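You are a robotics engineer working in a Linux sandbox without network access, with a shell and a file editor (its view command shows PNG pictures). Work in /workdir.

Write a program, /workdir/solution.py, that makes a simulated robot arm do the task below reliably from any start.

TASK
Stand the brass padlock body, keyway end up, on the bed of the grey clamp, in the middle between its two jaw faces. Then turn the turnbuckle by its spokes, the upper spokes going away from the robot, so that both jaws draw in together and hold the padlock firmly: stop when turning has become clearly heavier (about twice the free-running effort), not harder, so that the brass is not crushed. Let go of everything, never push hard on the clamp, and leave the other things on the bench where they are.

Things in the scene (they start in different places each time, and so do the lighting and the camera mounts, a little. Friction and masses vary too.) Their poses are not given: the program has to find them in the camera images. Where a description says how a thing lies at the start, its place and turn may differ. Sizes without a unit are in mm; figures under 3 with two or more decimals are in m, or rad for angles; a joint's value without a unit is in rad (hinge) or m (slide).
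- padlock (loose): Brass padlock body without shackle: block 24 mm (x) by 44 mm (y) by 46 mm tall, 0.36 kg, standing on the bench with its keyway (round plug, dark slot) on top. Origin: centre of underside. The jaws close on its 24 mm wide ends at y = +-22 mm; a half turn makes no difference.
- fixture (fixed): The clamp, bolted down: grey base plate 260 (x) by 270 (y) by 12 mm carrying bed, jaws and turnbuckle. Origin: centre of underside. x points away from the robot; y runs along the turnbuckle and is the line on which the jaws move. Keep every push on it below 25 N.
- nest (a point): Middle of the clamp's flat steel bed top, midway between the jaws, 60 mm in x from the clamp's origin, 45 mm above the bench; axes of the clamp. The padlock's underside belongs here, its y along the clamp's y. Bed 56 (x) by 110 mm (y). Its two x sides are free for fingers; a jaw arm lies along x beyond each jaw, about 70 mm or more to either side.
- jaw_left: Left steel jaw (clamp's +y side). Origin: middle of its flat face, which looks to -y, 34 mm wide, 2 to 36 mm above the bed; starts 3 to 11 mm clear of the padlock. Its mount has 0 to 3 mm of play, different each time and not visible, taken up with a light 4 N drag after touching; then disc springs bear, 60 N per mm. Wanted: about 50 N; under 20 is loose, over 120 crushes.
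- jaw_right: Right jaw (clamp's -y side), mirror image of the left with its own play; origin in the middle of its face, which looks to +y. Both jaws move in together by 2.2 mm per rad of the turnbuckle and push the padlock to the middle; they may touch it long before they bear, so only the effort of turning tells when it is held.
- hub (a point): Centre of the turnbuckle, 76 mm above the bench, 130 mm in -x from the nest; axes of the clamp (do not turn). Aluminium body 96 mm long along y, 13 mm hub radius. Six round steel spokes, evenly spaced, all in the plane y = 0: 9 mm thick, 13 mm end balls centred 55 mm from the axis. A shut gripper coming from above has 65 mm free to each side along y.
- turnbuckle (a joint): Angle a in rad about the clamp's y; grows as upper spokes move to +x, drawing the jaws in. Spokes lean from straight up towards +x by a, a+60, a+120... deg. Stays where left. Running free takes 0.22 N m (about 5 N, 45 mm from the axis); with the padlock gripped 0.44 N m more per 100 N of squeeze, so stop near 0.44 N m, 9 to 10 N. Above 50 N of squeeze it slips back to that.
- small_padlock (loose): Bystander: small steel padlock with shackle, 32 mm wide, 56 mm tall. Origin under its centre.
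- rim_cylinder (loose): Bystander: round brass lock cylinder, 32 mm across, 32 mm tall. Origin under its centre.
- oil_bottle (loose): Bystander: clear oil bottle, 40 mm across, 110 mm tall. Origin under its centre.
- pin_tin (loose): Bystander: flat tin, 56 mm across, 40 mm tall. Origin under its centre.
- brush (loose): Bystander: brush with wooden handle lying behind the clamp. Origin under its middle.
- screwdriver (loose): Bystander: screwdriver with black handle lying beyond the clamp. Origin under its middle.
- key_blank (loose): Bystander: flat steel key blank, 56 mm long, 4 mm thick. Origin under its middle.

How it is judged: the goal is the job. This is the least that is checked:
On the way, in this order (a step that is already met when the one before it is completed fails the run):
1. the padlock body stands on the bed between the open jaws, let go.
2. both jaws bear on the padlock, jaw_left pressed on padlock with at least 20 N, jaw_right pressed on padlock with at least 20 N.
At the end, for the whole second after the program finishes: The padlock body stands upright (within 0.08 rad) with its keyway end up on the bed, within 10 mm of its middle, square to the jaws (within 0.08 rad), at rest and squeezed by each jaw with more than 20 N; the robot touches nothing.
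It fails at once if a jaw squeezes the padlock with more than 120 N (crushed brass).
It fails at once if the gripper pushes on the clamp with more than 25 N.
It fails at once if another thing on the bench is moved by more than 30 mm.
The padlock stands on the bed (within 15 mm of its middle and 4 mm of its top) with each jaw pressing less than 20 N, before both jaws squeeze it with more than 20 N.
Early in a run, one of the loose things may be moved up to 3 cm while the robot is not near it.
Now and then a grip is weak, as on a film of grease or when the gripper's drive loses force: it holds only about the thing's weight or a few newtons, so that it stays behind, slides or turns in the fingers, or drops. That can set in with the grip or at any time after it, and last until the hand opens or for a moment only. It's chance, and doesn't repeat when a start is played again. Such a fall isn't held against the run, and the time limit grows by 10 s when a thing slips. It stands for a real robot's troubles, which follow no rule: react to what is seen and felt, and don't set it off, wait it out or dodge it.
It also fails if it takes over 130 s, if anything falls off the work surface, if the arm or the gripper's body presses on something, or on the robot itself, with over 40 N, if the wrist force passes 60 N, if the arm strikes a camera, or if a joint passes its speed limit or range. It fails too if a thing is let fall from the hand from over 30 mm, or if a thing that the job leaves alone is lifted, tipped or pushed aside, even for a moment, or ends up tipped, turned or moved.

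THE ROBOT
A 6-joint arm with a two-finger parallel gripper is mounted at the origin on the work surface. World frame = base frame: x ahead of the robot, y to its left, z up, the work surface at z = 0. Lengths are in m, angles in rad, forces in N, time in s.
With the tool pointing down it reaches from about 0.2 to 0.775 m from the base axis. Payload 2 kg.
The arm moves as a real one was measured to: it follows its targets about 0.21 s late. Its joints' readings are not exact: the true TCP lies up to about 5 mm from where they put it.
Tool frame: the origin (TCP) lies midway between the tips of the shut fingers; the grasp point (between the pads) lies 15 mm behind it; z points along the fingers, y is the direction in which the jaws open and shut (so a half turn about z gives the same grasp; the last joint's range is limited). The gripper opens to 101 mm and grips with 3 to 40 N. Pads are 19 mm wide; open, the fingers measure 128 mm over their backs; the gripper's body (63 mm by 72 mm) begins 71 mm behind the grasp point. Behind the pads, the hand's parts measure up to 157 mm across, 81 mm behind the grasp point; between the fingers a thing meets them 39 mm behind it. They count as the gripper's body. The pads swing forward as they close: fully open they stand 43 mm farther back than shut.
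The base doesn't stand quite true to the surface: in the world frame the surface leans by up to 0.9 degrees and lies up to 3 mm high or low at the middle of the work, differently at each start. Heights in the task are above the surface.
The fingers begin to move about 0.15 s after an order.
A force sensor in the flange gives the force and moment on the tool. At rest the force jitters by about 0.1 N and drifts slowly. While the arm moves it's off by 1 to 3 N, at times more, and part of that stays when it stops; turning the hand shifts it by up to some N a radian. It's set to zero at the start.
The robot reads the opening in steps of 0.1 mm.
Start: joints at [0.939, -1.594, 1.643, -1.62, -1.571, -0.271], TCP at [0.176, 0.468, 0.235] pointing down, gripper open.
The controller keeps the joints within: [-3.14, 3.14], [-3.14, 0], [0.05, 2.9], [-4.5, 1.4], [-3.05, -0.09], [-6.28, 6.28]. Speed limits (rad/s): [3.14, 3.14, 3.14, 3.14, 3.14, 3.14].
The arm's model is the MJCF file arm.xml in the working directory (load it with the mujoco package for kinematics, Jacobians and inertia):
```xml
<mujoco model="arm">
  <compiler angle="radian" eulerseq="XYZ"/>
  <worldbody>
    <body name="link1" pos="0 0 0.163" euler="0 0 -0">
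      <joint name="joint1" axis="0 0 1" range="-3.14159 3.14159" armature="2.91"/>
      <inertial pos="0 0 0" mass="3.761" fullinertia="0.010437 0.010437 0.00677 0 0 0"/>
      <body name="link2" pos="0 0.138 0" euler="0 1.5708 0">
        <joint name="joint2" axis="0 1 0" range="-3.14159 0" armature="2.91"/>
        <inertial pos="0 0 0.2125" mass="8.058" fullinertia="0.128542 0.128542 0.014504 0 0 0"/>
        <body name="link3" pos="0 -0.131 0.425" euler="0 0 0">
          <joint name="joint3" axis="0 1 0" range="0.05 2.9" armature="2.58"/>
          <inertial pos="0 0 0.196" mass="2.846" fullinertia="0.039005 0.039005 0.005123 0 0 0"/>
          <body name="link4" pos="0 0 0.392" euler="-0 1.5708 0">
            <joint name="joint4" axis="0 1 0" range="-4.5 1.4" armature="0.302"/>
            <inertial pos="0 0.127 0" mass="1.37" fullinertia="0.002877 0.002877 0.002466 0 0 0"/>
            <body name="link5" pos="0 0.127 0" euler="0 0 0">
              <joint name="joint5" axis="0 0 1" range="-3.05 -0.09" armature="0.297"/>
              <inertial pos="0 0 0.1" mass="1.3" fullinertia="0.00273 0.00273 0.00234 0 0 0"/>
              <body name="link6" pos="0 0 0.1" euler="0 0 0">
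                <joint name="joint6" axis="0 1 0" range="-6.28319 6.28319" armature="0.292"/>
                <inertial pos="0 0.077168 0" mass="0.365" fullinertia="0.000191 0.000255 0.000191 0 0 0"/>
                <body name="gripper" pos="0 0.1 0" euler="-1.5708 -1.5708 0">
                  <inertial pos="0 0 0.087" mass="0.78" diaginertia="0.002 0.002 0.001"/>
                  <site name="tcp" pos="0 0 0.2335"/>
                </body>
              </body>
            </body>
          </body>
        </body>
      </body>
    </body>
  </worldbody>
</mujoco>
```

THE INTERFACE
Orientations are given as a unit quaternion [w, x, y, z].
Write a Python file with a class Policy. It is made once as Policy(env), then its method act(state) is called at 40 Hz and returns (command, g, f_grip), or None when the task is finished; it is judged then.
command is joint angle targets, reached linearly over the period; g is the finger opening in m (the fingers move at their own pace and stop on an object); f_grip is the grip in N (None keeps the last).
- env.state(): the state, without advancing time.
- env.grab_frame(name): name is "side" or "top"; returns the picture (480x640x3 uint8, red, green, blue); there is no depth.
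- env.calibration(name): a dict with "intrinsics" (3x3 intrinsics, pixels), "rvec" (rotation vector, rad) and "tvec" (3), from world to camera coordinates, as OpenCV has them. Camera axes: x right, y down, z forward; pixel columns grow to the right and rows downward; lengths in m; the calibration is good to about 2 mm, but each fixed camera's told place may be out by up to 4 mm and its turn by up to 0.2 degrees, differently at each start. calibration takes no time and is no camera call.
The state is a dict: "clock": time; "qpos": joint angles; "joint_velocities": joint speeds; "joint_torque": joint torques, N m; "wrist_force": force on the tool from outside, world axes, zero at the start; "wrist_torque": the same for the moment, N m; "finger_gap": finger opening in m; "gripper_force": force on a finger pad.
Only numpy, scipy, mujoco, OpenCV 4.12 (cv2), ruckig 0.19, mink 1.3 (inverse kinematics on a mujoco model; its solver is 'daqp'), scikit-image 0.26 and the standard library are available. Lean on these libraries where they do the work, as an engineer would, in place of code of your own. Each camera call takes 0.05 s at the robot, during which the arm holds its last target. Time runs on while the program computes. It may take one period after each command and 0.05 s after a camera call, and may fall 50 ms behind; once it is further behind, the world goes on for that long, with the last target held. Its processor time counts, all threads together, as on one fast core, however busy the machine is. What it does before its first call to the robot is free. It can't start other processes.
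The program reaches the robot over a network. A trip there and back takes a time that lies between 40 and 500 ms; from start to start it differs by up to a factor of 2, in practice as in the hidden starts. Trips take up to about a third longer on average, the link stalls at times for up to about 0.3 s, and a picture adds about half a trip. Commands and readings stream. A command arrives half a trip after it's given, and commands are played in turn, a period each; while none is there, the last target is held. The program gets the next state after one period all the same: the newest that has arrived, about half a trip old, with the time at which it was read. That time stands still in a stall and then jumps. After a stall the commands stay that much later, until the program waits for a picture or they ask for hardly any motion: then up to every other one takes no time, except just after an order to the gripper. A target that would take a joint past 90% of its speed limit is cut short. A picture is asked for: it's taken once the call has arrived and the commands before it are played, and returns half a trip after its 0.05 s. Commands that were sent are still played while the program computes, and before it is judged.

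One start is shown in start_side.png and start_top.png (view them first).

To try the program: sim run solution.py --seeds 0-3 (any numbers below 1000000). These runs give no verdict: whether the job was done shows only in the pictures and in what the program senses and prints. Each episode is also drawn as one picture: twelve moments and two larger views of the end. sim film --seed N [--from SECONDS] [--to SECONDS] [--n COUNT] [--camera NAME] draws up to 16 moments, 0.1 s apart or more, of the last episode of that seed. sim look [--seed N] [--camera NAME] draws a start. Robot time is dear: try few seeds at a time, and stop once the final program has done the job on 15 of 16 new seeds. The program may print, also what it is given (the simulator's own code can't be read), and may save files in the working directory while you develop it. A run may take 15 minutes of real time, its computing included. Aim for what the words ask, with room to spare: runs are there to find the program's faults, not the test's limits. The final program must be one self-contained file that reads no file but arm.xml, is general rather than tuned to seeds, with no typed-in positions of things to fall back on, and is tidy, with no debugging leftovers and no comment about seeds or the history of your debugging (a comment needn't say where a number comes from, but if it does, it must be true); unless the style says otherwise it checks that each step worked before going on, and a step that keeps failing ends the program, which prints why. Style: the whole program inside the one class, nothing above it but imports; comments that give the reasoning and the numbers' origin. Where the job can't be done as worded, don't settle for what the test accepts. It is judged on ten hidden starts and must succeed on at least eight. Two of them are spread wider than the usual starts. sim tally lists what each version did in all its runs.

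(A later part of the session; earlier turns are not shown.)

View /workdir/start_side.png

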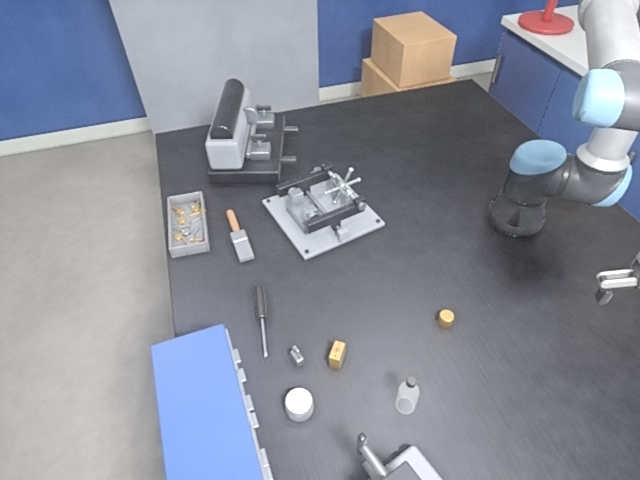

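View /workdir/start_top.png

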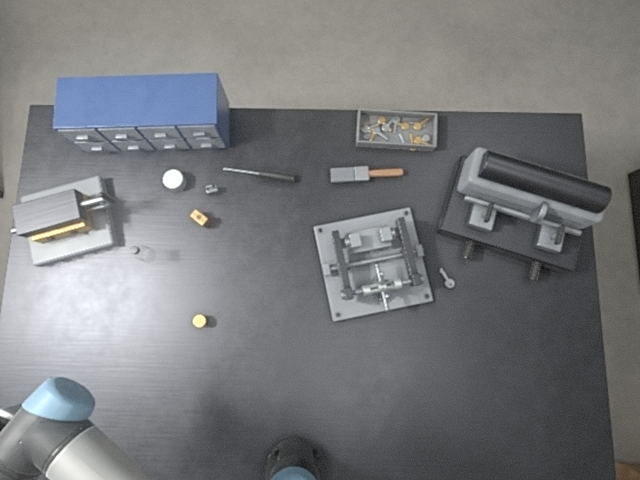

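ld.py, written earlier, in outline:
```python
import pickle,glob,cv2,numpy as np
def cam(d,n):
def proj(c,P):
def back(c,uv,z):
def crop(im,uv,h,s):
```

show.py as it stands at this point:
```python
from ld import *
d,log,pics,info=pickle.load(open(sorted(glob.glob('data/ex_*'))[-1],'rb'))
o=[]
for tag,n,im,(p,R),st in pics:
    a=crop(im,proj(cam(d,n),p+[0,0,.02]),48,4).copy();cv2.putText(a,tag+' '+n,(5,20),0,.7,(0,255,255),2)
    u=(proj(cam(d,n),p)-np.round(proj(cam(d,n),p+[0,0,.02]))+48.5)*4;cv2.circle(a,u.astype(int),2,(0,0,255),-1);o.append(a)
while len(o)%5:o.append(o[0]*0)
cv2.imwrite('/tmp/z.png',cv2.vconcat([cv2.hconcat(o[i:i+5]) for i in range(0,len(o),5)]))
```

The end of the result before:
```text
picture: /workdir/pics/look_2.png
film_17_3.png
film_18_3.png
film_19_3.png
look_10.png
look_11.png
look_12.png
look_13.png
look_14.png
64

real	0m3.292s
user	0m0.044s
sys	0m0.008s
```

```bash
cd /workdir; python -c "
import cv2,glob,numpy as np,re
fs=sorted(glob.glob('pics/look_*'),key=lambda f:int(re.findall(r'\d+',f)[0]));print(cv2.imread(fs[0]).shape,fs[:3],fs[-1])
o=[cv2.imread(f)[170:370,100:300].copy() for f in fs]
for i,a in enumerate(o):cv2.putText(a,str(100+i),(2,195),0,.5,(0,255,255))
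cv2.imwrite('/tmp/z.png',cv2.vconcat([cv2.hconcat(o[i:i+10]) for i in range(0,60,10)]))"
```

View /tmp/z.png

```text
(480, 640, 3) ['pics/look_2.png', 'pics/look_3.png', 'pics/look_4.png'] pics/look_61.png
```

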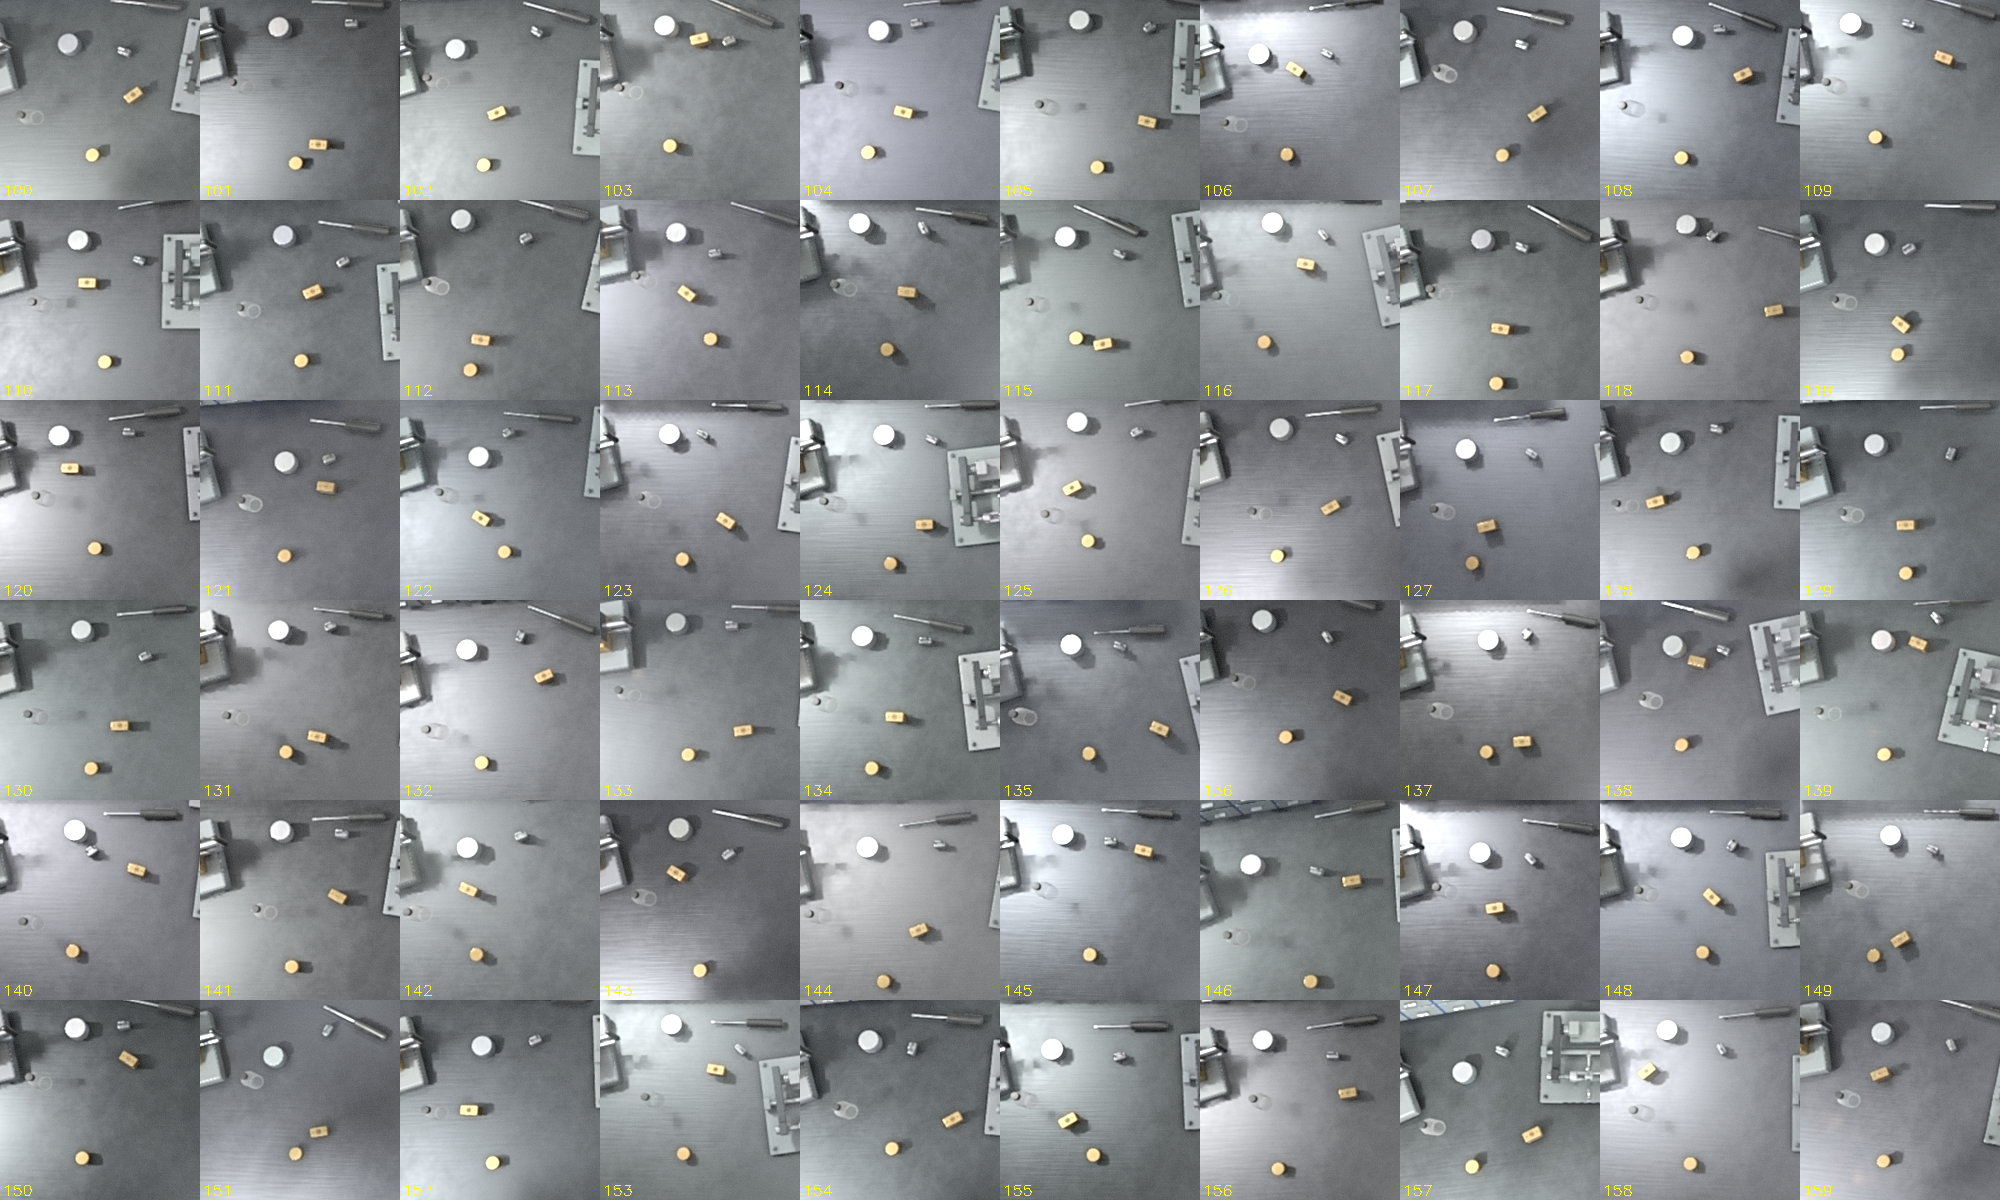

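```bash
cd /workdir; rm pics/look_*; cat > solution.py <<'E'
import collections

import cv2
import mink
import mujoco
import numpy as np
import ruckig
from scipy.ndimage import map_coordinates
from scipy.optimize import least_squares
from scipy.spatial.transform import Rotation
from skimage.feature import peak_local_max


class Policy:
    """Stands the padlock between the clamp's jaws, then tightens the turnbuckle by feel.

    The job is one generator that yields a command per period. Poses are (point, rotation) in
    the world. The "hand" frame sits at the TCP with z up along the tool and x in the closing
    direction, so hand, gripped padlock and clamp all share their axes when things line up.
    Units are m, rad, N and s. Numbers marked "task" come from the task's text; "measured" ones
    were read from this robot's pictures and force traces.
    """

    class GiveUp(Exception):
        """A step keeps failing, or cannot be done safely."""

    class Retry(Exception):
        """This try at standing the padlock failed, but a fresh look may mend it."""

    View = collections.namedtuple("View", "K R t")

    DT = 0.025
    X, Y, Z = np.eye(3)
    HAND_TO_TOOL = np.array([[0, 1, 0], [1, 0, 0], [0, 0, -1.0]])
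    REACH = (0.2, 0.775)  # task
    FLANGE_TO_TCP = 0.2335  # arm.xml

    # Clamp, in its own frame.
    PLATE = (0.130, 0.135, 0.012)  # task: half length, half width, thickness
    BOLTS = np.array([[0.115, 0.12, 0.014], [-0.115, 0.12, 0.014],
                      [0.115, -0.12, 0.014], [-0.115, -0.12, 0.014]])  # measured
    NEST = np.array([0.060, 0, 0.045])  # task
    HUB = np.array([-0.070, 0, 0.076])  # task
    JAW_TOP = 0.036  # task: above the bed
    SPOKE, BALL, SHAFT = 0.055, 0.0065, 0.0045  # task: spoke length, ball and shaft radius
    PITCH = np.pi / 3  # task: six spokes

    # Padlock and grip.
    HALF = np.array([0.012, 0.022, 0.023])  # task
    GRIP = 30.0  # many times the 3.5 N weight, yet below the gripper's limit
    OPENING = 0.043  # 9.5 mm a side covers camera plus arm error and stays clear of neighbours
    TIP_HEIGHT = 0.021  # TCP above the underside: pads on the upper half, links above neighbours
    PAD = 0.0095  # task: half width of a pad
    CLEAR = 0.125  # task: the tallest loose thing is 110 mm

    # Turnbuckle.
    FREE_TORQUE = 0.22  # task
    SPRING = 0.58  # N m per rad; task: 2.2 mm/rad x 60 N/mm x 0.44 N m/100 N
    STROKE_END = np.radians(45)  # leaves the next spoke at -15 deg, 15 mm behind the fingers
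    MAX_TURN = 8.0  # task: 11 mm gap + 3 mm play + 0.8 mm spring take 6.7 rad; the rest is margin

    def __init__(self, env):
        cv2.setNumThreads(1)
        self.env = env
        model = mujoco.MjModel.from_xml_path("arm.xml")
        self.commanded, self.measured = mink.Configuration(model), mink.Configuration(model)
        self.ik_task = mink.FrameTask("tcp", "site", position_cost=1.0, orientation_cost=0.3)
        self.told = {}
        for name in ("top", "side"):
            c = env.calibration(name)
            self.told[name] = self.View(np.array(c["intrinsics"]),
                                        Rotation.from_rotvec(c["rvec"]).as_matrix(),
                                        np.array(c["tvec"]))
        self.views = dict(self.told)
        self.state = env.state()
        self.wrenches = collections.deque(maxlen=40)
        self.commanded.update(self.state["qpos"])
        self.point, self.rotation = self.home = self._hand()
        self.opening, self.holding = self.OPENING, False
        self.clamp = None
        self.script = self._run()

    def act(self, state):
        # In a network stall the same reading comes again; count it once.
        if not self.wrenches or state["clock"] > self.state["clock"]:
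            self.wrenches.append(np.r_[state["wrist_force"], state["wrist_torque"]])
        self.state = state
        return next(self.script, None)

    def _say(self, text):
        print(f"[{self.state['clock']:5.1f} s] {text}")

    # ------------------------------------------------------------------ the job

    def _run(self):
        try:
            yield from self._stand_padlock()
            yield from self._tighten()
            self._check_on_bed()
            self._say("done: the padlock is clamped")
        except self.GiveUp as why:
            self._say(f"giving up: {why}")
            self.holding = False
            yield from self._rise()

    def _stand_padlock(self):
        for _ in range(5):
            try:
                centre, rotation = self._survey()
                yield from self._pick(centre, rotation)
                yield from self._place(centre, rotation)
                return
            except self.Retry as why:
                self._say(f"looking again: {why}")
                yield from self._withdraw()
        raise self.GiveUp("five tries at standing the padlock on the bed failed")

    def _withdraw(self):
        """Back to the start pose, from where both cameras see the whole bench."""
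        self.holding = False
        yield from self._open()
        yield from self._rise()
        yield from self._move(*self.home)
        yield from self._hold(0.2)

    def _pick(self, centre, rotation):
        up = rotation[:, 2]
        grasp = centre + (self.TIP_HEIGHT - self.HALF[2]) * up
        yield from self._move(grasp + 0.13 * up, self._nearest_half_turn(rotation))
        yield from self._move(grasp + 0.065 * up)
        # Things may be shifted until the robot is near, so the last look is taken from here.
        yield from self._hold(0.1)
        seen, _, misfit = self._fit_block(self._look("side"), centre, rotation,
                                          rotation.T[:2], [up])
        if np.linalg.norm(seen - centre) > 0.003 or misfit > 0.4:
            raise self.Retry("the padlock is no longer where it was seen")

        # Creep while the open tips (5 mm short of the TCP) pass the top edge, give or take 6 mm.
        edge = centre + (self.HALF[2] - 0.005) * up
        yield from self._move(edge + 0.006 * up, speed=0.1)
        yield from self._settle()
        blocked = self._guard(4.0)
        for goal, speed in ((edge - 0.006 * up, 0.006), (grasp, 0.02)):
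            if (yield from self._move(goal, speed=speed, until=blocked)):
                yield from self._move(self.point + 0.02 * up)
                raise self.Retry("a finger met something on the way down")
        yield from self._settle()
        self.empty = self._wrench()
        self.opening = 0.0
        yield from self._hold(2.0, until=lambda: self.state["gripper_force"] > 2
                              and self.state["finger_gap"] < 2 * self.HALF[0] + 0.002)
        yield from self._hold(0.1)
        if abs(self.state["finger_gap"] - 2 * self.HALF[0]) > 0.002:
            raise self.Retry("the fingers did not close on the padlock's 24 mm")
        self.holding = True

    def _place(self, centre, rotation):
        """Carry the gripped padlock to the clamp, line it up by sight and lower it by feel."""
        tcp, hand = self._hand()
        in_hand = hand.T @ (centre - tcp) * [0, 1, 1]  # closing centres it along x
        yield from self._move(self.point + self.CLEAR * self.Z)
        axes = self._nearest_half_turn(self.clamp[1])
        up = axes[:, 2]
        standing = self._on_clamp(self.NEST + self.HALF[2] * self.Z)

        # Cameras and arm together err by more than the 3 mm between padlock and jaw. Seen
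        # against the clamp in the same pictures these errors cancel. An upright hand hides
        # the padlock from the top camera, so it leans to the right for this look.
        lean = self._turn(self.clamp[1][:, 0], 0.42) @ axes
        shown = standing + (self.JAW_TOP + 0.022) * up
        above = shown + (self.CLEAR - self.NEST[2] - self.JAW_TOP - 0.022) * up
        yield from self._move(above - axes @ in_hand, axes)
        yield from self._move(shown - lean @ in_hand, lean)
        yield from self._hold(0.35)
        pictures = self._look("top", "side")
        tcp, hand = self._hand()
        seen, turned, misfit = self._fit_block(pictures, tcp + hand @ in_hand, hand, np.eye(3),
                                               [hand[:, 0]], self._finger_boxes(), search=6)
        error = seen - (tcp + hand @ in_hand)
        swing = Rotation.from_matrix(hand.T @ turned).as_rotvec()[0]
        self._say(f"in hand: {np.round(self.clamp[1].T @ error * 1e3, 1)} {swing:.3f} {misfit:.2f}")
        self.arm_error = (error @ axes[:, 0]) * axes[:, 0]

        seat = standing - error - axes @ in_hand
        yield from self._move(seat + (self.JAW_TOP + 0.005) * up, axes)
        yield from self._settle()
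        pictures = self._look("side")
        tcp, hand = self._hand()
        expected = tcp + hand @ in_hand + error
        seen, turned, misfit = self._fit_block(pictures, expected, hand, hand.T[:2],
                                               [], self._finger_boxes(), search=6)
        self._say(f"upright: {np.round(self.clamp[1].T @ (seen - expected) * 1e3, 1)} {misfit:.2f}")
        touched = self._guard(2.0)
        for goal, speed in ((seat + 0.004 * up, 0.004), (seat - 0.006 * up, 0.0025)):
            if (yield from self._move(goal, speed=speed, until=touched)):
                break
        height = (self._hand()[0] - seat) @ up
        self._say(f"touch at {height * 1e3:.1f}")
        yield from self._move(seat + height * up, accel=2.0)
        if height > 0.008:
            raise self.GiveUp("met a jaw")
        yield from self._settle()
        self.holding = False
        yield from self._open()
        yield from self._move(self.point + 0.09 * up)
        self.opening = 0.0
        yield from self._move(self._at_hub(-0.03, 0.085),
                              self._nearest_half_turn(self.clamp[1] @ self._turn(self.Z, np.pi / 2)))
        self._check_on_bed()

    def _check_on_bed(self):
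        origin, axes = self.clamp
        standing = self._on_clamp(self.NEST + self.HALF[2] * self.Z)
        jaw = [(np.array([-0.017, 0.024, -0.023]), np.array([0.017, 0.06, 0.013]))]
        seen, turned, misfit = self._fit_block(self._look("side"), standing, axes, axes.T[:2],
                                               [axes[:, 2]], jaw, search=4)
        self._say(f"on bed: {np.round(axes.T @ (seen - standing) * 1e3, 1)} "
                  f"{Rotation.from_matrix(axes.T @ turned).magnitude():.3f} {misfit:.2f}")

    def _tighten(self):
        lean = self._spoke_lean()
        self.free, turned = None, 0.0
        while turned < self.MAX_TURN:
            reached, tight = yield from self._stroke(lean)
            turned += reached - lean
            if tight:
                self._say(f"tight after {turned:.2f} rad")
                yield from self._rise()
                return
            lean = reached - self.PITCH
        raise self.GiveUp("turning never became heavier")

    def _tip_path(self, lean):
        """Where (x, z about the hub) the fingers' leading bottom edge pushes a spoke at `lean`.

        A spoke that leans back meets the flat side of the fingers with its ball. Friction there
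        could jam the wheel, so the fingers rise faster than the ball's surface does (12 against
        6.5 mm/rad) and friction helps instead. A spoke that leans forward meets the edge with
        its shaft, 44 mm out, where friction acts along the spoke and does no harm.
        """
        sin, cos = np.sin(lean), np.cos(lean)
        z = np.where(lean < 0, self.SPOKE * cos - 0.011 + 0.012 * lean, 0.044 * cos + self.SHAFT * sin)
        on_ball, on_shaft = self.SPOKE * sin - self.BALL, (z * sin - self.SHAFT) / cos
        x = np.minimum(on_ball, on_shaft)
        return x, z, np.where(on_ball < on_shaft, self.SPOKE * cos, z)

    def _at_hub(self, x, z):
        """TCP target that puts the shut fingers' leading bottom edge at (x, z) about the hub."""
        return self._on_clamp(self.HUB + [x - self.PAD, 0, z]) - self.arm_error

    def _stroke(self, lean):
        """Push the spoke at `lean` forward. Returns the lean reached and whether it is tight."""
        axes = self.clamp[1]
        leans = np.linspace(-0.9, 0.9, 181)
        path_x = self._tip_path(leans)[0]
        over = self.SPOKE + self.BALL + 0.010
        aim = lean - 0.22
        x, z, _ = self._tip_path(aim)
        yield from self._move(self._at_hub(x, over))
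        yield from self._move(self._at_hub(x, z), speed=0.08)
        yield from self._settle()
        zero = self._wrench()
        efforts, tight = [], False
        for _ in range(int(10 / self.DT)):
            x = axes[:, 0] @ (self._hand()[0] - self._at_hub(0, 0))
            now = np.interp(x, path_x, leans)
            x, z, contact_z = self._tip_path(now)
            force, moment = (self._wrench(5) - zero).reshape(2, 3) @ axes
            push = (moment[1] + self.PAD * force[2]) / (self.FLANGE_TO_TCP + z - contact_z)
            effort = push * contact_z + force[2] * x
            self._trace(now, aim, effort, push, force, moment)
            if now > lean + 0.15:
                efforts.append(effort)
            goal = 2 * (self.free or self.FREE_TORQUE)
            if effort >= goal:
                tight = True
                break
            if now > self.STROKE_END - 0.05:
                break
            limit = now + (goal + 0.04 - effort) / self.SPRING
            aim = max(aim, min(aim + 0.4 * self.DT, self.STROKE_END, limit))
            yield self._command(self._at_hub(*self._tip_path(aim)[:2]))
        self._say(f"stroke {lean:.2f} {now:.2f} {aim:.2f} median {np.median(efforts or [0]):.3f} last {effort:.3f}")
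        x, z, _ = self._tip_path(aim - 0.12)
        yield from self._move(self._at_hub(x, z))
        yield from self._move(self._at_hub(x, over))
        return aim, tight

    def _trace(self, *a):
        pass

    # ------------------------------------------------------------------ motion and touch

    @staticmethod
    def _turn(axis, angle):
        return Rotation.from_rotvec(np.asarray(axis) * angle).as_matrix()

    def _on_clamp(self, local):
        return self.clamp[0] + np.asarray(local) @ self.clamp[1].T

    def _nearest_half_turn(self, rotation):
        """Of the two hand rotations that give the same grasp, the one nearer the present."""
        return rotation if rotation[:, 0] @ self.rotation[:, 0] > 0 else rotation * [-1, -1, 1]

    def _hand(self):
        self.measured.update(self.state["qpos"])
        pose = self.measured.get_transform_frame_to_world("tcp", "site")
        return pose.translation(), pose.rotation().as_matrix() @ self.HAND_TO_TOOL

    def _command(self, point, rotation=None):
        if self.holding and self.state["finger_gap"] < 2 * self.HALF[0] - 0.004:
            raise self.Retry("the padlock slipped out of the fingers")
        self.point = point
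        self.rotation = self.rotation if rotation is None else rotation
        self.ik_task.set_target(mink.SE3.from_rotation_and_translation(
            mink.SO3.from_matrix(self.rotation @ self.HAND_TO_TOOL), point))
        for _ in range(2):
            step = mink.solve_ik(self.commanded, [self.ik_task], self.DT, "daqp", damping=1e-8)
            self.commanded.integrate_inplace(step, self.DT)
        return self.commanded.q.copy(), self.opening, self.GRIP

    def _move(self, point, rotation=None, speed=0.3, accel=0.8, until=None):
        """Straight, jerk-limited move. Returns True if `until` cut it short."""
        start, facing = self.point, self.rotation
        turn = Rotation.from_matrix((facing if rotation is None else rotation) @ facing.T).as_rotvec()
        # A turn counts as the way the flange travels round the TCP.
        length = max(np.linalg.norm(point - start), self.FLANGE_TO_TCP * np.linalg.norm(turn), 1e-5)
        wanted = ruckig.InputParameter(1)
        wanted.target_position = [length]
        wanted.max_velocity, wanted.max_acceleration, wanted.max_jerk = [speed], [accel], [10 * accel]
        profile = ruckig.Trajectory(1)
        ruckig.Ruckig(1).calculate(wanted, profile)
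        for t in np.arange(self.DT, profile.duration + self.DT, self.DT):
            share = profile.at_time(min(t, profile.duration))[0][0] / length
            yield self._command(start + share * (point - start), self._turn(turn, share) @ facing)
            if until and until():
                return True
        return False

    def _hold(self, seconds, until=None):
        for _ in range(round(seconds / self.DT)):
            yield self._command(self.point)
            if until and until():
                return True
        return False

    def _settle(self):
        """Wait until the delayed readings show the arm at rest on its target."""
        yield from self._hold(2.0, until=lambda: (
            np.linalg.norm(self._hand()[0] - self.point) < 0.001
            and np.abs(self.state["joint_velocities"]).max() < 0.006))
        yield from self._hold(0.15)

    def _rise(self):
        """Straight up until the fingers are above the spokes and every loose thing."""
        yield from self._move(np.r_[self.point[:2], max(self.point[2], 0.17)])

    def _open(self):
        self.opening = self.OPENING
        if not (yield from self._hold(2.5, lambda: self.state["finger_gap"] > self.OPENING - 0.003)):
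            raise self.GiveUp("the fingers do not open")

    def _wrench(self, count=8):
        return np.median(list(self.wrenches)[-count:], axis=0)

    def _guard(self, newtons):
        """A test for contact: the upward force has grown by `newtons` since now."""
        zero = self._wrench()
        return lambda: (self._wrench(3) - zero)[2] > newtons

    # ------------------------------------------------------------------ vision

    def _look(self, *names):
        pictures = {name: self.env.grab_frame(name) for name in names}
        self.state = self.env.state()
        return pictures

    @staticmethod
    def _project(view, points):
        image = (np.asarray(points) @ view.R.T + view.t) @ view.K.T
        return image[..., :2] / image[..., 2:]

    @staticmethod
    def _plan_view(image, view, height, step):
        """The picture resampled on a level plane ahead of the robot, and that grid's corner."""
        corner = np.array([0.1, -0.7, height])
        warp = view.K @ np.c_[view.R[:, :2] * step, view.R @ corner + view.t]
        size = (round(0.85 / step), round(1.4 / step))
        return cv2.warpPerspective(image, warp, size, borderMode=cv2.BORDER_REPLICATE,
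                                   flags=cv2.INTER_LINEAR | cv2.WARP_INVERSE_MAP), corner

    @staticmethod
    def _log_grey(picture):
        """Log brightness: contrasts in it hardly depend on the lighting."""
        return np.log(cv2.cvtColor(picture, cv2.COLOR_RGB2GRAY).astype(np.float32) + 10)

    @staticmethod
    def _brassiness(picture):
        """Green less blue: about 60 on brass, near 0 on bench and steel (measured). Red clips."""
        return picture[..., 1].astype(np.float32) - picture[..., 2]

    def _survey(self):
        """Find clamp and padlock and make both cameras agree on them. Returns the padlock pose."""
        pictures = self._look("top", "side")
        if self.clamp is None:
            self.plate = self._find_plate(pictures["top"])
            self.bolts = {name: self._find_bolts(pictures[name], name) for name in pictures}
        self.views = dict(self.told)
        centre, rotation = self._find_padlock(pictures)
        pixels = {}
        for name in pictures:
            seen, turned, misfit = self._fit_block({name: pictures[name]}, centre, rotation,
                                           [self.X, self.Y], [self.Z], search=6)
            self._say(f"{name} {seen.round(4)} {np.arctan2(turned[1,0],turned[0,0]):.3f} {misfit:.2f}")
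            pixels[name] = self._project(self.views[name], seen)
        return self._adjust(pixels, centre, rotation)

    def _find_plate(self, picture):
        """Rough (x, y, yaw) of the base plate: a bright outline of its size on the darker bench."""
        step, reach = 0.004, 52
        grey = cv2.GaussianBlur(self._log_grey(picture), (0, 0), 0.8)
        plan, corner = self._plan_view(grey, self.told["top"], self.PLATE[2], step)
        plan = np.clip(plan - cv2.GaussianBlur(plan, (0, 0), 4), -0.2, 0.2)
        grid = np.dstack(np.meshgrid(*[np.arange(-reach, reach + 1) * step] * 2))
        matches = []
        for yaw in np.radians(np.arange(-44, 45, 2)):  # task: its x points away from the robot
            outside = (np.abs(grid @ self._turn(self.Z, yaw)[:2, :2]) - self.PLATE[:2]).max(2) / 0.005
            edge = (-outside * np.exp(-outside ** 2 / 2)).astype(np.float32)
            _, score, _, at = cv2.minMaxLoc(cv2.matchTemplate(plan, edge, cv2.TM_CCORR))
            matches.append((score, *(corner[:2] + (np.array(at) + reach) * step), yaw))
        return np.array(max(matches)[1:])

    def _find_bolts(self, picture, name):
        """{bolt number: pixel} for the dark bolt heads that stand out from the plate all round."""
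        grey = self._log_grey(picture)
        smooth = cv2.GaussianBlur(grey, (0, 0), 0.8)
        ring = cv2.ellipse(np.zeros((9, 9), np.uint8), (4, 4), (4, 3), 0, 0, 360, 1)
        depth = cv2.erode(smooth, ring) - smooth
        offsets = np.mgrid[-3:4, -3:4]
        rough = self.BOLTS @ self._turn(self.Z, self.plate[2]).T + np.r_[self.plate[:2], 0]
        found = {}
        # From the side the fourth bolt lies behind the spokes.
        for number, pixel in enumerate(self._project(self.told[name], rough[:4 if name == "top" else 3])):
            u, v = np.round(pixel).astype(int) - 5
            _, best, _, (du, dv) = cv2.minMaxLoc(depth[v:v + 11, u:u + 11])
            u, v = u + du, v + dv
            if best > 0.1:
                dark = np.maximum(smooth[v, u] + best - grey[v - 3:v + 4, u - 3:u + 4], 0)
                dark *= np.hypot(*offsets) < 3.1
                found[number] = (offsets * dark).sum((1, 2))[::-1] / dark.sum() + [u, v]
        if len(found) < (3 if name == "top" else 2):
            raise self.GiveUp(f"the {name} camera does not show the clamp's bolts")
        return found

    def _adjust(self, padlock_pixels, centre, rotation):
        """Most likely camera errors, bench plane, clamp and padlock place, all in one fit."""
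        # Spreads are about half the task's limits: 4 mm and 0.2 deg for each camera, 3 mm and
        # 0.9 deg for the bench. Clamp (x, y, yaw) and padlock (x, y) are as good as free.
        spread = np.r_[([0.002] * 3 + [0.0015] * 3) * 2, 0.0017, 0.007, 0.007, [0.1] * 5]
        middle = (centre[:2] + self.plate[:2]) / 2
        yaw = np.arctan2(rotation[1, 0], rotation[0, 0])

        def scene(scaled):
            x = scaled * spread
            views = {}
            for (name, told), (shift, turn) in zip(self.told.items(), x[:12].reshape(2, 2, 3)):
                views[name] = self.View(told.K, self._turn(turn, 1) @ told.R,
                                        self._turn(turn, 1) @ told.t + shift)
            tilt = self._turn([x[14], -x[13], 0], 1)
            on_bench = lambda xy: np.r_[xy, x[12] + x[13:15] @ (xy - middle)]
            clamp = on_bench(self.plate[:2] + x[15:17]), tilt @ self._turn(self.Z, self.plate[2] + x[17])
            padlock = (on_bench(centre[:2] + x[18:20]) + self.HALF[2] * tilt[:, 2],
                       tilt @ self._turn(self.Z, yaw))
            return views, clamp, padlock

        def residuals(scaled):
            views, (origin, axes), (padlock, _) = scene(scaled)
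            parts = [scaled]
            for name, view in views.items():
                bolts = self._project(view, origin + self.BOLTS @ axes.T)
                misses = [(bolts[number] - pixel) / 0.2 for number, pixel in self.bolts[name].items()]
                misses.append((self._project(view, padlock) - padlock_pixels[name]) / 0.3)
                parts.append(2 * np.arcsinh(np.ravel(misses) / 2))  # plays down a false find
            return np.concatenate(parts)

        fit = least_squares(residuals, np.zeros(len(spread)), method="lm", ftol=1e-4)
        self._say(f"adjust {fit.cost:.1f} {np.round(fit.x[:15], 1)}")
        self.views, self.clamp, padlock = scene(fit.x)
        return padlock

    def _find_padlock(self, pictures):
        """Of the brass patches within reach, the one that best fits the standing block."""
        step, view = 0.003, self.views["top"]
        plan, corner = self._plan_view(self._brassiness(pictures["top"]), view, 0.035, step)
        plan = cv2.GaussianBlur(plan, (0, 0), 3)
        fits = []
        for row, column in peak_local_max(plan, min_distance=8, threshold_abs=20, num_peaks=8):
            centre = np.r_[corner[:2] + step * np.array([column, row]), self.HALF[2]]
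            if not self.REACH[0] < np.hypot(*centre[:2]) < self.REACH[1]:
                continue
            turns = [self._turn(self.Z, yaw) for yaw in np.radians(np.arange(-90, 90, 15))]
            rotation = max(turns, key=lambda turn: self._match(pictures["top"], view, centre, turn, (), 2)[0])
            fits.append(self._fit_block({"top": pictures["top"]}, centre, rotation,
                                        [self.X, self.Y], [self.Z], search=2))
        self._say(f"cands {[round(f[2], 2) for f in fits]}")
        if not fits:
            raise self.GiveUp("no padlock in sight")
        return min(fits, key=lambda fit: fit[2])[:2]

    def _finger_boxes(self):
        """Fingers, links and body as (low, high) corners in the gripped padlock's frame (measured)."""
        boxes = [([-0.036, -0.020, 0.062], [0.036, 0.020, 0.15])]
        for side in (-1, 1):
            boxes += [([side * 0.012, -self.PAD, 0.0], [side * 0.024, self.PAD, 0.035]),
                      ([side * 0.018, -0.014, 0.035], [side * 0.041, 0.014, 0.08])]
        return [(np.minimum(*box), np.maximum(*box)) for box in boxes]

    def _window(self, view, centre, margin=0):
        """Pixel rows and columns of a square that holds the block at any turn."""
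        radius = int(np.linalg.norm(self.HALF) * view.K[0, 0] / (view.R @ centre + view.t)[2]) + 4
        u, v = np.round(self._project(view, centre)).astype(int)
        span = np.arange(-radius - margin, radius + margin + 1)
        return np.clip(v + span, 0, 479)[:, None], np.clip(u + span, 0, 639)[None, :]

    def _hidden(self, view, window, centre, rotation, boxes):
        """Share of each pixel in which one of `boxes` (block frame) stands before the block."""
        rows, columns = window
        eye = rotation.T @ (-view.R.T @ view.t - centre)
        mask = np.zeros((4 * rows.size, 4 * columns.size), np.float32)
        for low, high in boxes:
            if np.any((low >= self.HALF) & (eye > self.HALF) | (high <= -self.HALF) & (eye < -self.HALF)):
                corners = np.array(np.meshgrid(*zip(low, high))).reshape(3, -1).T
                pixels = self._project(view, centre + corners @ rotation.T) - [columns.min(), rows.min()]
                cv2.fillConvexPoly(mask, cv2.convexHull(np.round(4 * pixels + 1.5).astype(np.int32)), 1)
        return cv2.resize(mask, None, fx=0.25, fy=0.25, interpolation=cv2.INTER_AREA)

    def _render(self, view, window, centre, rotation, hidden):
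        """Layers of the block as the camera blurs its colour: three faces, then the keyway plug."""
        rows, columns = window
        eye = rotation.T @ (-view.R.T @ view.t - centre)
        layers = np.zeros((rows.size, columns.size, 4))
        for k in np.flatnonzero(np.abs(eye) > self.HALF):
            face = np.roll([[1, 1, 1], [1, 1, -1], [1, -1, -1], [1, -1, 1]], k, axis=1) * np.sign(eye[k])
            corners = self._project(view, centre + (face * self.HALF) @ rotation.T)
            normals = (np.roll(corners, -1, axis=0) - corners)[:, ::-1] * [1, -1]
            normals /= np.hypot(*normals.T)[:, None]
            normals *= np.sign(((corners.mean(0) - corners) * normals).sum(1))[:, None]
            a, b, c, d = np.clip(normals[:, :1, None] * columns + normals[:, 1:, None] * rows
                                 - (corners * normals).sum(1)[:, None, None] + 0.5, 0, 1)
            layers[..., k] = np.maximum(a + c - 1, 0) * np.maximum(b + d - 1, 0)
        u, v = self._project(view, centre + np.sign(eye[2]) * self.HALF[2] * rotation[:, 2])
        layers[..., 3] = layers[..., 2] * np.exp(-((columns - u) ** 2 + (rows - v) ** 2) / 4)
        return cv2.GaussianBlur(layers * (1 - hidden)[..., None], (0, 0), 1.5)  # measured blur

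    def _match(self, picture, view, centre, rotation, boxes, search):
        """Best correlation of the block's image within `search` pixels, and the pixel it is at."""
        window = self._window(view, centre)
        layers = self._render(view, window, centre, rotation,
                              self._hidden(view, window, centre, rotation, boxes))
        scores = cv2.matchTemplate(self._brassiness(picture[self._window(view, centre, search)]),
                                   (layers @ [0.7, 0.7, 1, 0]).astype(np.float32), cv2.TM_CCOEFF_NORMED)
        _, score, _, at = cv2.minMaxLoc(scores)
        return score, np.round(self._project(view, centre) * 1e3) / 1e3 + at - search

    def _fit_block(self, pictures, centre, rotation, shifts, turns, boxes=(), search=0):
        """Sub-pixel pose of the padlock, free along `shifts` and about `turns` (world axes).

        Each face's colour is fitted too, so the lighting does not matter. Returns centre,
        rotation and the misfit as a share of the block's own signal.
        """
        shifts, turns = np.reshape(shifts, (-1, 3)), np.reshape(turns, (-1, 3))
        if search:
            found = {name: self._match(picture, self.views[name], centre, rotation, boxes, search)[1]
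                     for name, picture in pictures.items()}
            centre = centre + least_squares(lambda x: np.concatenate([
                self._project(self.views[name], centre + x @ shifts) - pixel
                for name, pixel in found.items()]), np.zeros(len(shifts)), method="lm").x @ shifts

        def moved(x):  # in steps of 2 mm and 0.05 rad, each a little under a pixel
            return (centre + 0.002 * x[:len(shifts)] @ shifts,
                    self._turn(x[len(shifts):] @ turns, 0.05) @ rotation)

        def explain(patch, pose):
            """Measured and modelled colour. Thin faces are drawn towards the others' colour."""
            view, window, hidden, colour, weight = patch
            layers = self._render(view, window, *pose, hidden).reshape(-1, 4)
            ties = 0.4 * np.array([[1, -0.8, 0, 0], [0, 1, -0.7, 0], [1, 0, -0.6, 0], [0, 0, 0.2, 0.5]])
            levels = np.linalg.lstsq(np.r_[layers * weight[:, None], ties],
                                     np.r_[colour * weight, np.zeros(4)], rcond=None)[0]
            return layers @ levels

        for first in (True, False):
            patches = []
            for name, picture in pictures.items():
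                view = self.views[name]
                window = self._window(view, centre)
                hidden = self._hidden(view, window, centre, rotation, boxes)
                outline = self._render(view, window, centre, rotation, hidden)[..., :3].sum(2).ravel()
                colour = self._brassiness(picture[window]).ravel()
                colour -= np.median(colour[outline < 0.01])
                # Trust neither clipped pixels nor the rough boxes, and skip what is far off.
                weight = (1 - 0.7 * cv2.GaussianBlur(hidden, (0, 0), 1.5).ravel()) * (outline > 1e-3)
                weight *= picture[window][..., 1].ravel() < 250
                patch = [view, window, hidden, colour, weight]
                miss = explain(patch, (centre, rotation)) - colour
                patches.append(patch[:4] + [weight / np.hypot(1, miss / (20 if first else 6))])

            def residuals(x):
                return np.concatenate([(explain(patch, moved(x)) - patch[3]) * patch[4]
                                       for patch in patches] + [x])

            fit = least_squares(residuals, np.zeros(len(shifts) + len(turns)), ftol=3e-3, max_nfev=8)
            centre, rotation = moved(fit.x)
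        misfit = max(np.abs(explain(patch, (centre, rotation)) - patch[3]) @ (patch[4] > 0)
                     / max(np.maximum(patch[3], 0) @ (patch[4] > 0), 1) for patch in patches)
        return centre, rotation, misfit

    def _spoke_lean(self):
        """Lean of the uppermost spoke, from the bright balls and shafts in the side picture."""
        grey = cv2.cvtColor(self._look("side")["side"], cv2.COLOR_RGB2GRAY).astype(np.float32)
        ridges = cv2.GaussianBlur(grey, (0, 0), 1) - cv2.GaussianBlur(grey, (0, 0), 3)
        leans = np.radians(np.arange(-25, 35, 0.5))
        angles = (leans[:, None] + self.PITCH * np.arange(-2, 3))[..., None]
        radii = np.array([0.028, 0.035, 0.042, 0.049, 0.054, 0.055, 0.056])
        local = np.stack([radii * np.sin(angles), 0 * radii * angles, radii * np.cos(angles)], axis=-1)
        pixels = self._project(self.views["side"], self._on_clamp(self.HUB + local))
        scores = map_coordinates(ridges, [pixels[..., 1], pixels[..., 0]], order=1).mean((1, 2))
        self._say(f"lean {np.degrees(leans[scores.argmax()]):.1f} {scores.max():.1f} {np.median(scores):.1f}")
        return leans[scores.argmax()]
E
cat > off.py <<'E'
from ld import *
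import sys,time
from solution import Policy
np.set_printoptions(suppress=True,linewidth=200)
class Env:
    def __init__(s,d): s.d=d;s.im={n:d[n][0] for n in('top','side')};s.q=np.array([0.939,-1.594,1.643,-1.62,-1.571,-0.271])
    def calibration(s,n): return s.d[n+'_cal']
    def grab_frame(s,n): return s.im[n]
    def state(s): return dict(clock=0,qpos=s.q)
if __name__=='__main__':
  o=[]
  for i,d in enumerate(D):
    P=Policy(Env(d));t=time.time();r=P._survey();print(i,r[0].round(4),P.clamp[0].round(4),'t',round(time.time()-t,2));a=P._spoke_lean()
    c=P.views['side'];h=proj(c,P._on_clamp(P.HUB));im=crop(d['side'][0],h,30,6).copy()
    for k in range(6): u=(proj(c,P._on_clamp(P.HUB+.055*np.array([np.sin(a+k*np.pi/3),0,np.cos(a+k*np.pi/3)])))-np.round(h)+30.5)*6;cv2.circle(im,u.astype(int),3,(0,0,255),-1)
    o.append(im)
  cv2.imwrite('/tmp/z.png',cv2.vconcat([cv2.hconcat(o[i*4:i*4+4]) for i in range(4)]))
E
OPENBLAS_NUM_THREADS=1 python off.py
```

View /tmp/z.png

```text
[  0.0 s] cands [np.float64(0.42), np.float64(0.08)]
[  0.0 s] top [0.5174 0.4001 0.023 ] 0.259 0.08
[  0.0 s] side [0.5087 0.3938 0.023 ] 0.263 0.09
[  0.0 s] adjust 5.5 [-0.3 -1.  -0.6  0.9 -0.4  0.3  0.8 -0.3  0.3  0.   0.6 -0.3  0.7  0.1  1.9]
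0 [0.5129 0.3961 0.0272] [ 0.547  -0.0676 -0.0019] t 0.39
[  0.0 s] lean 18.5 31.2 -0.2
[  0.0 s] cands [np.float64(0.38), np.float64(0.1)]
[  0.0 s] top [0.4788 0.3251 0.023 ] -0.203 0.10
[  0.0 s] side [0.4812 0.3194 0.023 ] -0.229 0.10
[  0.0 s] adjust 4.9 [-0.9  0.5  0.5 -0.6 -0.6  0.1 -0.6 -0.6  0.5  0.4 -0.5 -0.2 -0.5 -1.2  0.3]
1 [0.4803 0.3224 0.0232] [ 0.6249 -0.0085 -0.0018] t 0.33
[  0.0 s] lean 24.5 22.4 -2.2
[  0.0 s] cands [np.float64(0.39), np.float64(0.08)]
[  0.0 s] top [0.4788 0.2934 0.023 ] -0.672 0.08
[  0.0 s] side [0.481  0.2939 0.023 ] -0.664 0.11
[  0.0 s] adjust 4.0 [ 0.1  0.2 -0.5 -0.1  0.  -0.2 -0.3  0.9  0.6 -1.1 -0.1  0.3 -0.5  0.7  1.6]
2 [0.4795 0.2923 0.0252] [ 0.4459 -0.2449 -0.0039] t 0.26
[  0.0 s] lean 28.0 36.7 0.5
[  0.0 s] cands [np.float64(0.4), np.float64(0.07)]
[  0.0 s] top [0.5437 0.1619 0.023 ] -0.404 0.07
[  0.0 s] side [0.5427 0.1646 0.023 ] -0.443 0.11
[  0.0 s] adjust 3.4 [ 0.4 -0.1  0.2  0.2  0.2 -0.3  0.2  0.4 -0.1 -0.5  0.3  0.4 -0.3  1.4  0.7]
3 [0.5432 0.1629 0.0234] [ 0.4999 -0.1484 -0.0016] t 0.27
[  0.0 s] lean 32.5 44.6 -2.8
[  0.0 s] cands [np.float64(0.36), np.float64(0.07)]
[  0.0 s] top [0.4491 0.2584 0.023 ] -0.728 0.07
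[  0.0 s] side [0.4481 0.2535 0.023 ] -0.738 0.12
[  0.0 s] adjust 4.9 [-0.2  0.  -0.1 -0.2 -0.2  0.1 -0.1 -0.2  0.1  0.  -0.1 -0.1  0.1 -0.8  0.7]
4 [0.4489 0.2561 0.024 ] [ 0.5437  0.0308 -0.0006] t 0.29
[  0.0 s] lean -1.0 32.1 -0.9
[  0.0 s] cands [np.float64(0.39), np.float64(0.09)]
[  0.0 s] top [0.4462 0.3653 0.023 ] 0.074 0.09
[  0.0 s] side [0.4462 0.3641 0.023 ] 0.049 0.10
[  0.0 s] adjust 4.3 [ 0.1  0.2 -0.3 -0.4  0.1  0.5 -0.3  0.1 -0.2 -0.2 -0.5 -0.5  0.3 -1.3  0.7]
5 [0.4464 0.3649 0.0249] [ 0.5471 -0.0527 -0.001 ] t 0.32
[  0.0 s] lean 8.5 28.0 1.2
[  0.0 s] cands [np.float64(0.38), np.float64(0.07), np.float64(0.35)]
[  0.0 s] top [0.5346 0.2008 0.023 ] -0.236 0.07
[  0.0 s] side [0.5307 0.1974 0.023 ] -0.238 0.11
[  0.0 s] adjust 1.9 [-0.2 -0.3  0.1  0.3 -0.2  0.3  0.3 -0.5 -0.2  0.6  0.1 -0.4  0.3 -0.7 -0. ]
6 [0.5328 0.1999 0.0236] [ 0.5417 -0.039   0.0006] t 0.35
[  0.0 s] lean -9.0 41.0 -5.9
[  0.0 s] cands [np.float64(0.36), np.float64(0.08)]
[  0.0 s] top [0.376  0.3082 0.023 ] 0.501 0.08
[  0.0 s] side [0.3757 0.3055 0.023 ] 0.542 0.18
[  0.0 s] adjust 3.1 [ 0.2  0.2 -0.2 -0.3  0.   0.4 -0.2 -0.1 -0.5  0.  -0.4 -0.2  0.5  0.1  0.9]
7 [0.3764 0.3074 0.0252] [ 0.6468 -0.0973 -0.0003] t 0.33
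[  0.0 s] lean -18.5 27.9 1.2
[  0.0 s] cands [np.float64(0.37), np.float64(0.09)]
[  0.0 s] top [0.4946 0.3425 0.023 ] -0.069 0.09
[  0.0 s] side [0.4959 0.3446 0.023 ] -0.089 0.15
[  0.0 s] adjust 5.3 [ 0.3  0.1 -0.5 -0.2  0.3 -0.5 -0.1  0.2 -0.3 -0.3  0.4  0.2  0.5 -0.8 -0. ]
8 [0.4958 0.3435 0.0239] [ 0.541  -0.1496  0.0007] t 0.32
[  0.0 s] lean 29.0 28.8 0.8
[  0.0 s] cands [np.float64(0.33), np.float64(0.06)]
[  0.0 s] top [0.5551 0.2482 0.023 ] 0.183 0.06
[  0.0 s] side [0.5523 0.2531 0.023 ] 0.162 0.10
[  0.0 s] adjust 3.9 [ 0.4 -0.4  0.1  0.5  0.5  0.5  0.5  0.9  0.4 -0.7  0.3 -0.5 -0.7 -0.8  0.6]
9 [0.553  0.2499 0.0228] [ 0.6398 -0.0916 -0.0022] t 0.33
[  0.0 s] lean 24.0 36.0 -1.0
[  0.0 s] cands [np.float64(0.38), np.float64(0.07)]
[  0.0 s] top [0.4995 0.2643 0.023 ] -0.847 0.07
[  0.0 s] side [0.5089 0.2651 0.023 ] -0.829 0.10
[  0.0 s] adjust 4.3 [-0.   1.1 -0.2 -1.  -0.1 -0.2 -1.1  0.5 -0.  -0.2 -1.   0.3 -0.3  0.3 -0.8]
10 [0.5041 0.2643 0.0214] [ 0.61   -0.0903  0.0005] t 0.3
[  0.0 s] lean 30.0 33.7 0.6
[  0.0 s] cands [np.float64(0.35), np.float64(0.06)]
[  0.0 s] top [0.4934 0.2183 0.023 ] 0.429 0.06
[  0.0 s] side [0.4897 0.2195 0.023 ] 0.410 0.11
[  0.0 s] adjust 4.6 [ 0.6 -0.3 -0.4  0.2  0.6  0.7  0.4  0.4 -0.3 -0.5  0.1 -0.7  0.3 -1.3  1.2]
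11 [0.4915 0.2194 0.0252] [ 0.5462 -0.1125 -0.0011] t 0.29
[  0.0 s] lean 9.5 30.0 -0.1
[  0.0 s] cands [np.float64(0.36), np.float64(0.08)]
[  0.0 s] top [0.5388 0.2662 0.023 ] -0.347 0.08
[  0.0 s] side [0.537  0.2672 0.023 ] -0.324 0.11
[  0.0 s] adjust 5.0 [ 0.2  0.1  0.5 -0.1  0.3  0.7  0.  -0.3 -0.6  0.4 -0.6 -0.4  0.1  0.9 -0.6]
12 [0.5375 0.2679 0.0226] [ 0.5442 -0.0404  0.0008] t 0.3
[  0.0 s] lean -16.5 27.9 -0.0
[  0.0 s] cands [np.float64(0.37), np.float64(0.08)]
[  0.0 s] top [0.4773 0.3673 0.023 ] -0.416 0.08
[  0.0 s] side [0.4705 0.3624 0.023 ] -0.391 0.09
[  0.0 s] adjust 4.2 [-0.3 -0.8 -0.2  0.6 -0.3  0.1  0.7 -0.5  0.1  0.3  0.7 -0.2  0.5 -1.1  0.8]
13 [0.4743 0.3647 0.0252] [ 0.5843  0.0351 -0.0005] t 0.33
[  0.0 s] lean 7.0 26.1 1.5
[  0.0 s] cands [np.float64(0.37), np.float64(0.07)]
[  0.0 s] top [0.4619 0.3099 0.023 ] 0.458 0.07
[  0.0 s] side [0.4667 0.308  0.023 ] 0.453 0.11
[  0.0 s] adjust 3.8 [-0.6  0.5  0.  -0.4 -0.5 -0.5 -0.7 -0.1  0.5  0.1 -0.3  0.4 -0.3  0.6 -0.5]
14 [0.4643 0.3084 0.0216] [ 0.6147 -0.007   0.0004] t 0.32
[  0.0 s] lean 21.0 38.4 -4.9
[  0.0 s] cands [np.float64(0.33), np.float64(0.06)]
[  0.0 s] top [0.4725 0.1217 0.023 ] -0.210 0.06
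[  0.0 s] side [0.4699 0.1236 0.023 ] -0.193 0.11
[  0.0 s] adjust 5.1 [ 0.  -0.3  0.2  0.1 -0.1 -0.6  0.3  0.3  0.4 -0.4  0.7  0.4 -0.5 -0.5  0.8]
15 [0.4713 0.1217 0.023 ] [ 0.648  -0.0549 -0.0016] t 0.3
[  0.0 s] lean -14.0 33.4 2.2
```

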